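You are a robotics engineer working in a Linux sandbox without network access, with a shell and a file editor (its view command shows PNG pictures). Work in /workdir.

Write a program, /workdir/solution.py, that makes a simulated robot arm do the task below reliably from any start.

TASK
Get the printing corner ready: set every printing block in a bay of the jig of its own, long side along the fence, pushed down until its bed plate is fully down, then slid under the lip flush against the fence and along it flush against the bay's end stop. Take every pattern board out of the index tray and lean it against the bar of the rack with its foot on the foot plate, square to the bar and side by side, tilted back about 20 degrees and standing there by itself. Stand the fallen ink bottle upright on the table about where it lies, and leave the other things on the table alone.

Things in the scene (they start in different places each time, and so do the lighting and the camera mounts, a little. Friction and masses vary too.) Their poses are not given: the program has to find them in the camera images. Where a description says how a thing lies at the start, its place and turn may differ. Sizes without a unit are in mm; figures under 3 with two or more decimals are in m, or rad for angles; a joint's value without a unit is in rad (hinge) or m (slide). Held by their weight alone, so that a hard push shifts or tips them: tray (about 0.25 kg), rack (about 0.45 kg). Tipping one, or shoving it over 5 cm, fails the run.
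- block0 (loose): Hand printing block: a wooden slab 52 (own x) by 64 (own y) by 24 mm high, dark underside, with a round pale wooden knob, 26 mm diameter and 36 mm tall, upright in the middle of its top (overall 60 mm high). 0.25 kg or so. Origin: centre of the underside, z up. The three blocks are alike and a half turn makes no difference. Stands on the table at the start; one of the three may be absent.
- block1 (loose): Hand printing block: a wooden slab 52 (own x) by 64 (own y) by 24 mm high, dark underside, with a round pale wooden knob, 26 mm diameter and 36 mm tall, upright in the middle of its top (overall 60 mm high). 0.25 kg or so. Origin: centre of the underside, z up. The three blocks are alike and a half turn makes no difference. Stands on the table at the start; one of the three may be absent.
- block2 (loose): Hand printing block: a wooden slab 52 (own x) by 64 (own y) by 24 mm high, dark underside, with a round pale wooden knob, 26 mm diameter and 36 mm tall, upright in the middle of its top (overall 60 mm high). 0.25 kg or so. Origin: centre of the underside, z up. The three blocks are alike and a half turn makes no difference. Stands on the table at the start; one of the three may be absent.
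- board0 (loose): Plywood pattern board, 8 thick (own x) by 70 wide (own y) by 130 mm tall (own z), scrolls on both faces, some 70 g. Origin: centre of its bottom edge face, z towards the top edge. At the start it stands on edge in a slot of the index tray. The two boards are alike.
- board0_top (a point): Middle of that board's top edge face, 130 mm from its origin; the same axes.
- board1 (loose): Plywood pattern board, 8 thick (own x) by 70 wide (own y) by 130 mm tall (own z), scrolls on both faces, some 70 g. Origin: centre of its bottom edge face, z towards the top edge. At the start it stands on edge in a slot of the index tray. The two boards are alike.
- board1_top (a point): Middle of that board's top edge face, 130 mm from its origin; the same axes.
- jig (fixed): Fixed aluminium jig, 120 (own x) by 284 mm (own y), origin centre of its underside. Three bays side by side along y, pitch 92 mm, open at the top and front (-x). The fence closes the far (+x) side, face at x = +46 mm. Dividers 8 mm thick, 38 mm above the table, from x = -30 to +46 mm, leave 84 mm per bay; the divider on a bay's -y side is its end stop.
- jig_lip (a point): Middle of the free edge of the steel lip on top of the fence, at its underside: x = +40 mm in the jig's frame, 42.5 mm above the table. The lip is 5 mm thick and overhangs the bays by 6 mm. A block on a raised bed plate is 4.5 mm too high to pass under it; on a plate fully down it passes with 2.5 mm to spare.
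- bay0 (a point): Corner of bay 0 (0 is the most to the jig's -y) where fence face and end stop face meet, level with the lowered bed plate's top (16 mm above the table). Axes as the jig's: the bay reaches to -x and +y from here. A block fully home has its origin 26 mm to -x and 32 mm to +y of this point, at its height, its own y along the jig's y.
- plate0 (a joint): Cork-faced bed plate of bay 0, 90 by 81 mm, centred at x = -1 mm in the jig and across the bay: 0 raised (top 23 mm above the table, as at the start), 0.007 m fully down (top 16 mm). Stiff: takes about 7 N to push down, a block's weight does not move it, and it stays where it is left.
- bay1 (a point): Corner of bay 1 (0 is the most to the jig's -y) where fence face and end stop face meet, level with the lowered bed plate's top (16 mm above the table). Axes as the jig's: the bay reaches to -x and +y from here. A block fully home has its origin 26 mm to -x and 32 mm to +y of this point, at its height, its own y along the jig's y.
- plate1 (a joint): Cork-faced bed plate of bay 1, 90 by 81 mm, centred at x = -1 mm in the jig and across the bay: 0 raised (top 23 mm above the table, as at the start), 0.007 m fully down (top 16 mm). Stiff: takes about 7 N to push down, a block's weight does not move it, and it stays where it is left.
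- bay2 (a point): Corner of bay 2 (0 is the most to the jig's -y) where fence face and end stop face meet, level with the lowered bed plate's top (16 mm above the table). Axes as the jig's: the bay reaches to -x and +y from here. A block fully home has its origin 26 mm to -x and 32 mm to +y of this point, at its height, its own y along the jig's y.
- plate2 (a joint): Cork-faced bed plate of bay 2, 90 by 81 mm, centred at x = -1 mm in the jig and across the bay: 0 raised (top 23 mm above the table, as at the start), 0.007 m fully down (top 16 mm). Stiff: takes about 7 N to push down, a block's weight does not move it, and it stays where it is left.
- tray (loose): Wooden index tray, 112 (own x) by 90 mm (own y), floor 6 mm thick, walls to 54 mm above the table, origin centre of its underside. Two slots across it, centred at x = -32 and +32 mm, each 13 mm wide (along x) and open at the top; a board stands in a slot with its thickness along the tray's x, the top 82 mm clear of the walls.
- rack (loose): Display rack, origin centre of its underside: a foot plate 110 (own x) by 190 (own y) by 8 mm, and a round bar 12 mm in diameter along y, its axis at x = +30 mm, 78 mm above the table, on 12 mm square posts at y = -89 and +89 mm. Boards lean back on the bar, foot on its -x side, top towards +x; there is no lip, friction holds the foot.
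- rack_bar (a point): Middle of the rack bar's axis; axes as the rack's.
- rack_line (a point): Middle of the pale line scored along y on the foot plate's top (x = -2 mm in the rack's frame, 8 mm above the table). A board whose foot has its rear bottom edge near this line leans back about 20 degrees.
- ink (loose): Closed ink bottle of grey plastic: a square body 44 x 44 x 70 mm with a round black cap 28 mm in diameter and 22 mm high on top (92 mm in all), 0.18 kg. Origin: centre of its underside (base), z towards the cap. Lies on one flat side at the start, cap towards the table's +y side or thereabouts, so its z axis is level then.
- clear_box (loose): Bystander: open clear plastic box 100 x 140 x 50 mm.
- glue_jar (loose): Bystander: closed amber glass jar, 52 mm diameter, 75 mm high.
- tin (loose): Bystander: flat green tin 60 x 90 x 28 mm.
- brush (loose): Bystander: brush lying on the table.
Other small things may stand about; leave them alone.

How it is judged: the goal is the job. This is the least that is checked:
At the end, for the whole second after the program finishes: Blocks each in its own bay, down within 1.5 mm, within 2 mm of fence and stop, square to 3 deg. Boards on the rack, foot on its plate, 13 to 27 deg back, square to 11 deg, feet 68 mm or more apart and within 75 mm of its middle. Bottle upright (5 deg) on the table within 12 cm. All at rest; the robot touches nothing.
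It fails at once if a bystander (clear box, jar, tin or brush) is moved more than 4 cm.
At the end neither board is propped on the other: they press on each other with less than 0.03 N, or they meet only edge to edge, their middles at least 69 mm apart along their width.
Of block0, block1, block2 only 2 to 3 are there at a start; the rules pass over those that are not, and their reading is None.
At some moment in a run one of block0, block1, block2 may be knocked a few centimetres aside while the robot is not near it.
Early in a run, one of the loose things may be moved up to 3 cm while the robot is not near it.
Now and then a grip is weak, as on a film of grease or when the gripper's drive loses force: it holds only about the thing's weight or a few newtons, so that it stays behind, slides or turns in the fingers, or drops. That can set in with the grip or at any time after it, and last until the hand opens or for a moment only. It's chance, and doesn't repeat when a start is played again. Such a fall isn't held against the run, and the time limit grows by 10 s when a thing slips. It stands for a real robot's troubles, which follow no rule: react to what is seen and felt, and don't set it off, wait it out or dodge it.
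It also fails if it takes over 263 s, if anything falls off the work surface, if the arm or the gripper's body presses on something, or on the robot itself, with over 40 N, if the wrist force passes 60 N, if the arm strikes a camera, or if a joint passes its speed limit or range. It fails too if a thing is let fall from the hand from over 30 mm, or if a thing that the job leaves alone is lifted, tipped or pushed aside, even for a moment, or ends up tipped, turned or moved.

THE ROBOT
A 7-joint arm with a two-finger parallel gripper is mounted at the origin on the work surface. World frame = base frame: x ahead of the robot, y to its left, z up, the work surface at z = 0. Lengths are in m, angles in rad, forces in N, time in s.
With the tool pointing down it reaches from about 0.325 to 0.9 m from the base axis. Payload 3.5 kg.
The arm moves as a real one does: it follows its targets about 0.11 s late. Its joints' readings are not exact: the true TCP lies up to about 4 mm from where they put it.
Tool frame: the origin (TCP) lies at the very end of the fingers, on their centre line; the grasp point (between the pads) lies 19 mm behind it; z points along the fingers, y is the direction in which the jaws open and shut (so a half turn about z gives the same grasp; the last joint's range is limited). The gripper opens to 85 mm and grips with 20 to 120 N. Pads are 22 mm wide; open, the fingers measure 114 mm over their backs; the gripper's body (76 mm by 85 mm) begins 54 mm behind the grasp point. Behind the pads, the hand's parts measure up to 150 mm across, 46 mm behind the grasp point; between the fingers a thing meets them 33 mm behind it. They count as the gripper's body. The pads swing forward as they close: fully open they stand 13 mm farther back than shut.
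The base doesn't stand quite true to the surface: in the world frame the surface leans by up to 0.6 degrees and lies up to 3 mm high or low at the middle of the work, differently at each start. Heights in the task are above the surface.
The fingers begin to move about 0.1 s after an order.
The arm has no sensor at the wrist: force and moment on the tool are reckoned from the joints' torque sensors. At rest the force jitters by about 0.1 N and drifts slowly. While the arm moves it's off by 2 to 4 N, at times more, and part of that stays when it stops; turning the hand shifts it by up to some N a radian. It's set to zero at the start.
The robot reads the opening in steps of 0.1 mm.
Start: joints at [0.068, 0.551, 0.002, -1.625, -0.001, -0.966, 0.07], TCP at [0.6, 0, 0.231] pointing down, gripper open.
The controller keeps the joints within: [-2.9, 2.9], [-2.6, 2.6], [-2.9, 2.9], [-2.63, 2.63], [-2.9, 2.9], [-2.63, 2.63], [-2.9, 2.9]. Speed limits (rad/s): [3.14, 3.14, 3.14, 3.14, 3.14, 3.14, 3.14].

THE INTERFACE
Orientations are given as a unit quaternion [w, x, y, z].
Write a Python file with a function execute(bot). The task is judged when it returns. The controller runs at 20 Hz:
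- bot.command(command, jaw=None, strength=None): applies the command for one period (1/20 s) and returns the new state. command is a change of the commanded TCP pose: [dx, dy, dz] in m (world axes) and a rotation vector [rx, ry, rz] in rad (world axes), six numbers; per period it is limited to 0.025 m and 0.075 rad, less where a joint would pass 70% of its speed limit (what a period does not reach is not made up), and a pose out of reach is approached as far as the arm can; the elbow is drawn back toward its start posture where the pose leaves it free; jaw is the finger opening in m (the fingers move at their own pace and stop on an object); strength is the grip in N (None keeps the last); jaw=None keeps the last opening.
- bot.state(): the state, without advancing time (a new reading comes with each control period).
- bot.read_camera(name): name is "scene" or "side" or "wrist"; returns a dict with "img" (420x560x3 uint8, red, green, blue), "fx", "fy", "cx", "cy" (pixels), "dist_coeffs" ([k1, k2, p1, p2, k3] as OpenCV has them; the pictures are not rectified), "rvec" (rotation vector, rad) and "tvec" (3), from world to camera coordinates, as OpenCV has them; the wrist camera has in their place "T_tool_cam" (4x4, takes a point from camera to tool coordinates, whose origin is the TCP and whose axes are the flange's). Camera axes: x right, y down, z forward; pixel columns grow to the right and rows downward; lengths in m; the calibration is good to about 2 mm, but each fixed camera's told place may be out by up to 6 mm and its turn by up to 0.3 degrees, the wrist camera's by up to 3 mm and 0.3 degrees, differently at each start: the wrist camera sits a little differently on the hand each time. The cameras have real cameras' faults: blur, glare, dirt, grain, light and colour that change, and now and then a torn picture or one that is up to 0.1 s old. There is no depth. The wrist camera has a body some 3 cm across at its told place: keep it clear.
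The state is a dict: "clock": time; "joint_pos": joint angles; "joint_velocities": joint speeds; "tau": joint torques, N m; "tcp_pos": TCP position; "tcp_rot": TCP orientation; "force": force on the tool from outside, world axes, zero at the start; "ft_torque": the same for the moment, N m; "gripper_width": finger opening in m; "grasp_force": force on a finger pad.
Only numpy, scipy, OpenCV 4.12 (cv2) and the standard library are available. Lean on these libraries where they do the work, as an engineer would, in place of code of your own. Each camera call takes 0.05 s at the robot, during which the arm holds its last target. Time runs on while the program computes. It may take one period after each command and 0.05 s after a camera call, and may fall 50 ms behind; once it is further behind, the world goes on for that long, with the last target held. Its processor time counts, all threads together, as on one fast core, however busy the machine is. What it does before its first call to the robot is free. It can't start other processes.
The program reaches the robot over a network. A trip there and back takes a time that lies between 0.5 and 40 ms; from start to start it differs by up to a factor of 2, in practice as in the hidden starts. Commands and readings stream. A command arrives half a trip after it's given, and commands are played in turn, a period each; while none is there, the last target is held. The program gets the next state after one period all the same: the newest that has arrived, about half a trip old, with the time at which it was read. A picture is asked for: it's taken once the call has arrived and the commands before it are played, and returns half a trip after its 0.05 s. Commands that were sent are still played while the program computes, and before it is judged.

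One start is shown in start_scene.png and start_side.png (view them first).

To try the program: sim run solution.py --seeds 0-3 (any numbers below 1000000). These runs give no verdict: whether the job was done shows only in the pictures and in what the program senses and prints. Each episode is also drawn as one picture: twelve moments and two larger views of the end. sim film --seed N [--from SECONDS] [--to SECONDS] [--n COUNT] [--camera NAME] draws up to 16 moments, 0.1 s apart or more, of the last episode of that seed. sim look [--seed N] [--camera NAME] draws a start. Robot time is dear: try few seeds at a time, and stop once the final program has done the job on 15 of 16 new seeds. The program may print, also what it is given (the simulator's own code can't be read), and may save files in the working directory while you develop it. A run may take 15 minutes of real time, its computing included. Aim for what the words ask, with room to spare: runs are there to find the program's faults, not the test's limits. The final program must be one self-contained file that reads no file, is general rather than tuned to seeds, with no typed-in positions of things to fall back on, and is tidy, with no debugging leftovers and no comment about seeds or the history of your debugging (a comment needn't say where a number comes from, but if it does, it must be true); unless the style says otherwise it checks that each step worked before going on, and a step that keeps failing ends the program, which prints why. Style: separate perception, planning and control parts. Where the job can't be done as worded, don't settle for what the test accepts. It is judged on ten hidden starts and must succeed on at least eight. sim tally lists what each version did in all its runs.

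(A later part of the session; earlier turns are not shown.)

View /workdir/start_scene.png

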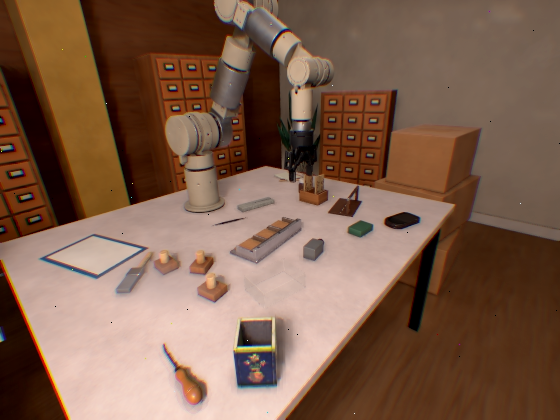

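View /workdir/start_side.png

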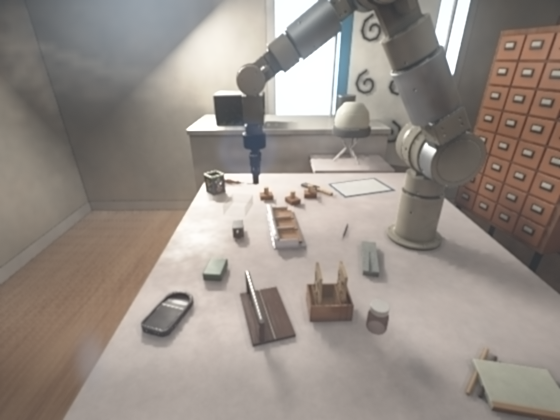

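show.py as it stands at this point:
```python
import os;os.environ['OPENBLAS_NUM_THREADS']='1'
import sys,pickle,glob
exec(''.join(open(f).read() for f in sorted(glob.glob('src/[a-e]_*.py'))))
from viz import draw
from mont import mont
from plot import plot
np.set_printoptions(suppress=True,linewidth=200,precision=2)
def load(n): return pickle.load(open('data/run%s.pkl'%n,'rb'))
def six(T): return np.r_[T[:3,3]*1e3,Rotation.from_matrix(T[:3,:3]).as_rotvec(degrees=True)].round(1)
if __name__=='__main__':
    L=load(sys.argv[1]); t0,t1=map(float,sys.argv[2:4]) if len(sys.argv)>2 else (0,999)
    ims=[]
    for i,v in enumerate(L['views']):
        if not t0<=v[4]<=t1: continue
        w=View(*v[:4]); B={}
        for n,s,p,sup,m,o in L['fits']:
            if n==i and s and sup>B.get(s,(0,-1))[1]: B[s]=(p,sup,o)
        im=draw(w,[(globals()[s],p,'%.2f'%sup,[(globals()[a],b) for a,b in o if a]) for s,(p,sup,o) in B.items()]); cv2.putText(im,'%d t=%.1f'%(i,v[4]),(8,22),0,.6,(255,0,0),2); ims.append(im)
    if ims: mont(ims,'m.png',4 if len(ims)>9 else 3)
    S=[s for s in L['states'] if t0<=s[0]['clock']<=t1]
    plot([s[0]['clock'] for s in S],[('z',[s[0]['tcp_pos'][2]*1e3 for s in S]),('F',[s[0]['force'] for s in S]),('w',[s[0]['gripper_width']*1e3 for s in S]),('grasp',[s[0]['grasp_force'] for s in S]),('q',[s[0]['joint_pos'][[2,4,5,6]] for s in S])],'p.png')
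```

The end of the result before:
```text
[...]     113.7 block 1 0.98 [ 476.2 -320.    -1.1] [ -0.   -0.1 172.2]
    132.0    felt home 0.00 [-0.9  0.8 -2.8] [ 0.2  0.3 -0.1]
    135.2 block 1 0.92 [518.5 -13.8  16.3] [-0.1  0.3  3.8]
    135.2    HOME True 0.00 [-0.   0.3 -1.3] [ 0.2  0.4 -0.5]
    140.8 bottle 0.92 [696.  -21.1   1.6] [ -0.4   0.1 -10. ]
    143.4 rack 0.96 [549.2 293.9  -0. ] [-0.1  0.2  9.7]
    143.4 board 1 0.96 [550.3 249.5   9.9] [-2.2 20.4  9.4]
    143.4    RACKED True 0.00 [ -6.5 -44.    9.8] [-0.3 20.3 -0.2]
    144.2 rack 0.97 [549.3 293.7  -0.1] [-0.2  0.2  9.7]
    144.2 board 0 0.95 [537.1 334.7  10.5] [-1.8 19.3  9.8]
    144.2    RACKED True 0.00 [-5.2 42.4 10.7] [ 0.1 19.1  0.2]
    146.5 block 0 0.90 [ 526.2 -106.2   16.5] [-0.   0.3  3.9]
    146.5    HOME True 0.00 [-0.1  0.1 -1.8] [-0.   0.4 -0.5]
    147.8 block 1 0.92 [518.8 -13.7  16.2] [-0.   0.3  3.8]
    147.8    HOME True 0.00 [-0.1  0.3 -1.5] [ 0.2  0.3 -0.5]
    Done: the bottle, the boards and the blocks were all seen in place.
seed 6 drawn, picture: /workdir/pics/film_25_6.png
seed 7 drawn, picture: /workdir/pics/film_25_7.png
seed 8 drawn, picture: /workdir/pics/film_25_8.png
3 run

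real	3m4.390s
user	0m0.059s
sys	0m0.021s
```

```bash
cd /workdir; python3 show.py 6 39 43; cp m.png m2.png; python3 show.py 7 38 123; sim film --seed 7 --from 46 --to 62 --n 12 --camera side
```

View /workdir/m2.png

View /workdir/m.png

View /workdir/p.png

```text
picture: /workdir/pics/part_0_7.png
```

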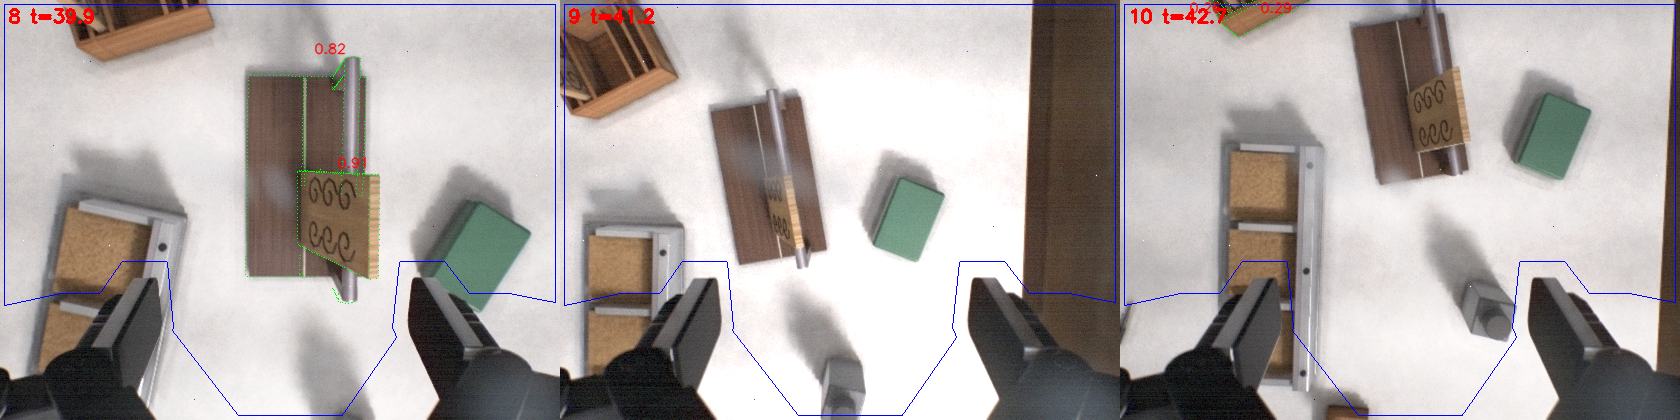

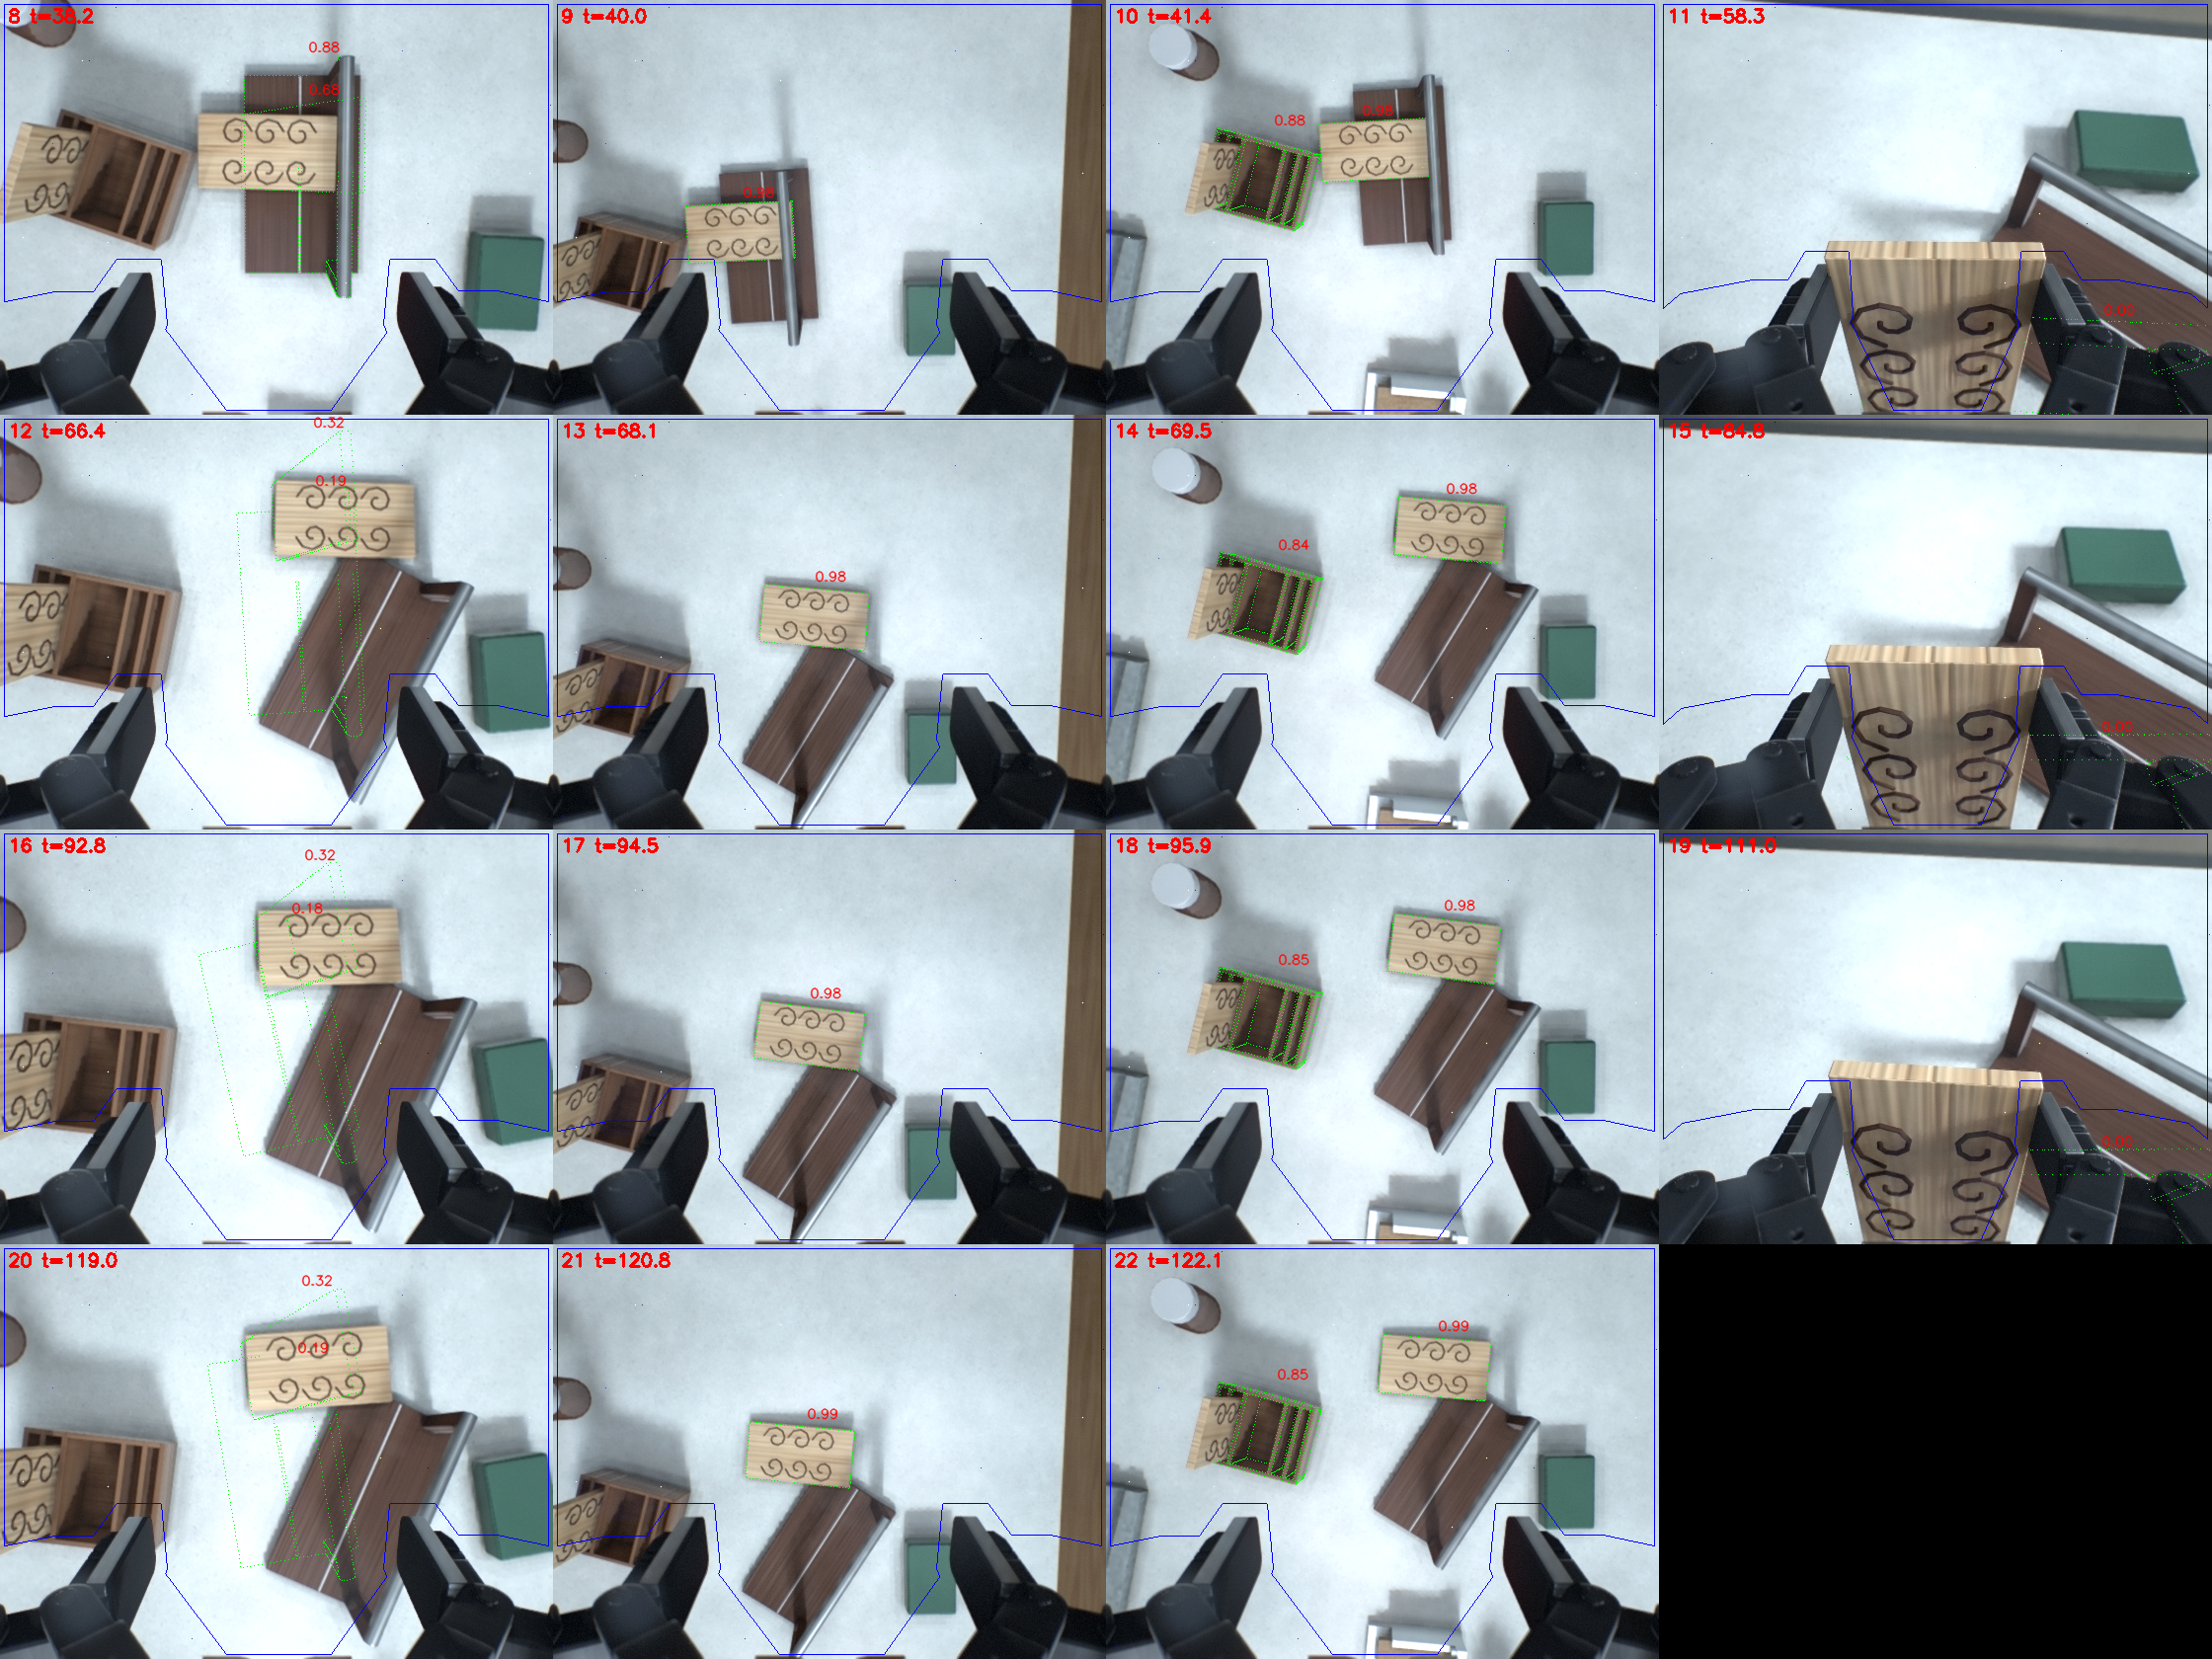

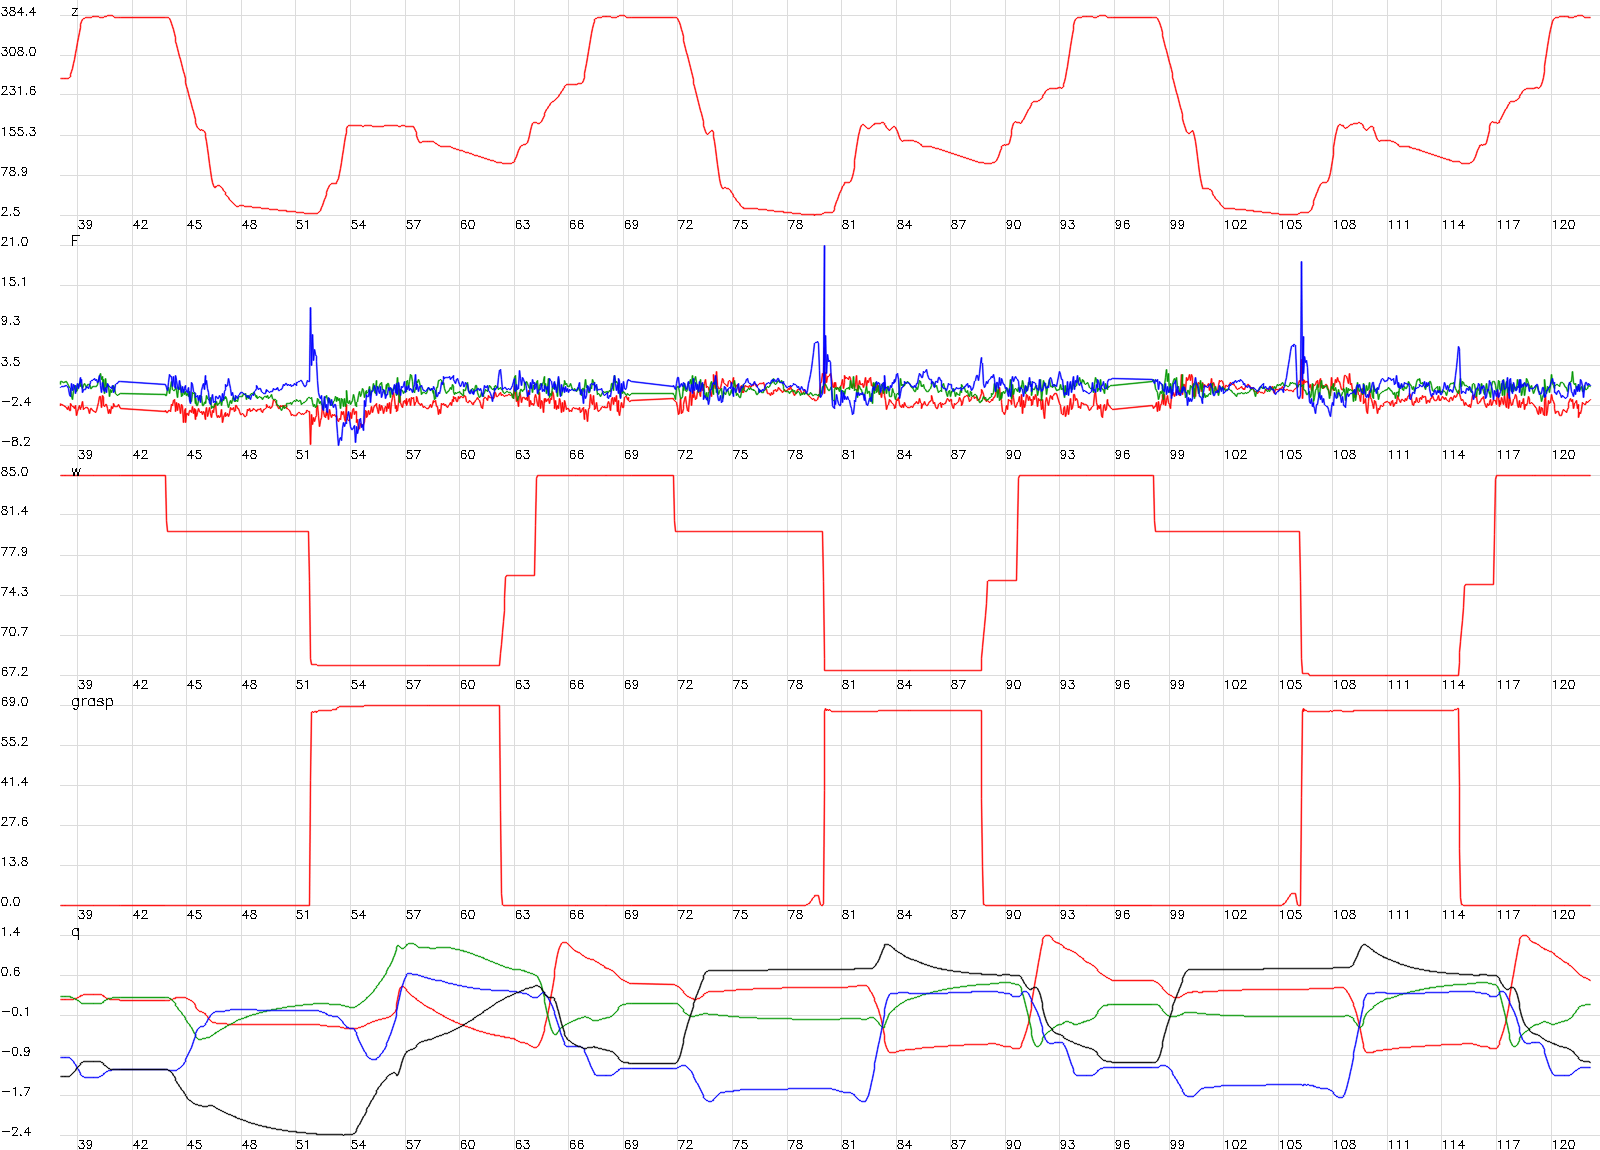

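```bash
cd /workdir; grep peaks out.txt; cat > t8.py <<'E'
from show import *
np.set_printoptions(precision=3)
for seed in range(2,9):
    L=load(seed)
    for n,v in enumerate(L['views']):
        F=[f for f in L['fits'] if f[0]==n and f[1]=='BOARD']
        if not F or n>13: continue
        f=max(F,key=lambda f:f[3]); w=View(*v[:4])
        c=w.colour[w.index(w.project(apply(f[2],BOARD_CORE[BOARD_CORE[:,2]>.06])))]
        s=''
        T=[f for f in L['fits'] if f[0]==n and f[1]=='TRAY']
        if T and v[1][2,3]<.22:
            t=max(T,key=lambda f:f[3])[2]; o=[(TRAY,t),(BOARD,f[2])]
            poses=[t@in_slot(x,l) for x in .032+span(.002,.001) for l in span(6*DEG,1.5*DEG)]
            e=locate_among(w,BOARD,poses,span(.003,.0015)[:,None]*t[:3,1],np.r_[2 * MM, 2 * MM, MM, 0.1 * DEG, 2 * DEG, 2 * DEG],o)
            s='empty %.2f %s'%(e.support,np.median(w.colour[w.index(w.project(apply(e.pose,BOARD_CORE)))],0))
        R=[f for f in L['fits'] if f[0]==n and f[1]=='RACK']
        if R: s='rack %s'%np.median(w.colour[w.index(w.project(apply(R[0][2],[(-.035,y,.008) for y in span(.08,.004)])))],0)
        print(seed,n,'%.2f'%f[3],np.median(c,0),s)
E
python3 t8.py
```

```text
  peaks (forces smoothed over 0.04 s; joint_speed as a share of its limit): {'wrist_N': 10.46, 'joint_speed': 0.47}
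  peaks (forces smoothed over 0.04 s; joint_speed as a share of its limit): {'wrist_N': 13.48, 'joint_speed': 0.7}
  peaks (forces smoothed over 0.04 s; joint_speed as a share of its limit): {'wrist_N': 22.26, 'joint_speed': 0.45}
2 7 0.97 [-0.12   0.307  0.048] 
2 9 0.96 [-0.335  0.343  0.035] rack [-0.712  0.245 -0.053]
2 10 1.00 [-0.15   0.296  0.042] empty 0.79 [-1.105 -0.    -0.028]
2 11 0.95 [-0.177  0.309  0.045] empty 0.75 [-1.395  0.038 -0.041]
2 12 0.93 [-0.17   0.309  0.045] empty 0.81 [-1.366  0.053 -0.042]
3 7 0.97 [-0.56   0.398  0.03 ] 
3 9 0.92 [-0.304  0.319  0.03 ] rack [-0.779  0.347 -0.08 ]
3 10 0.89 [-0.161  0.305  0.03 ] empty 0.85 [-2.171  0.51  -0.091]
3 12 0.93 [-0.235  0.323  0.029] rack [-0.779  0.35  -0.081]
4 7 0.96 [-0.275  0.335  0.079] 
4 9 0.93 [-0.172  0.33   0.078] rack [-0.823  0.34  -0.043]
4 10 0.97 [-0.301  0.328  0.074] empty 0.80 [-2.049  0.873 -0.018]
4 12 0.97 [-0.259  0.368  0.075] rack [-0.81   0.342 -0.044]
5 7 0.97 [-0.502  0.391  0.026] 
5 9 0.84 [-0.153  0.369  0.025] rack [-1.084  0.427 -0.077]
5 10 0.93 [-0.463  0.341  0.026] empty 0.82 [-1.972  0.657 -0.067]
5 12 0.87 [-0.204  0.369  0.028] rack [-1.091  0.443 -0.076]
6 7 0.95 [-0.428  0.27   0.016] 
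6 8 0.91 [-0.772  0.437  0.023] rack [-0.776  0.275 -0.044]
6 10 0.26 [-0.162 -0.    -0.001] 
6 11 0.95 [-0.792  0.44   0.026] rack [-0.766  0.286 -0.044]
6 13 0.26 [-0.095 -0.001  0.001] 
7 7 0.98 [-0.628  0.41   0.   ] 
7 8 0.68 [-0.289  0.314  0.005] rack [-0.749  0.338 -0.074]
7 9 0.98 [-0.253  0.352  0.01 ] 
7 10 0.98 [-0.211  0.357  0.007] 
7 12 0.32 [-0.207  0.305  0.006] rack [ 0.07   0.031 -0.007]
7 13 0.98 [-0.312  0.328  0.003] 
8 7 0.95 [-0.29   0.295  0.026] 
8 9 0.94 [-0.623  0.361  0.023] rack [-0.873  0.345 -0.083]
8 11 0.96 [-0.509  0.374  0.024] rack [-0.861  0.341 -0.083]
8 12 0.97 [-0.278  0.286  0.025] empty 0.77 [-1.582  0.166 -0.047]
8 13 0.95 [-0.271  0.287  0.025] empty 0.76 [-1.553  0.183 -0.047]
```

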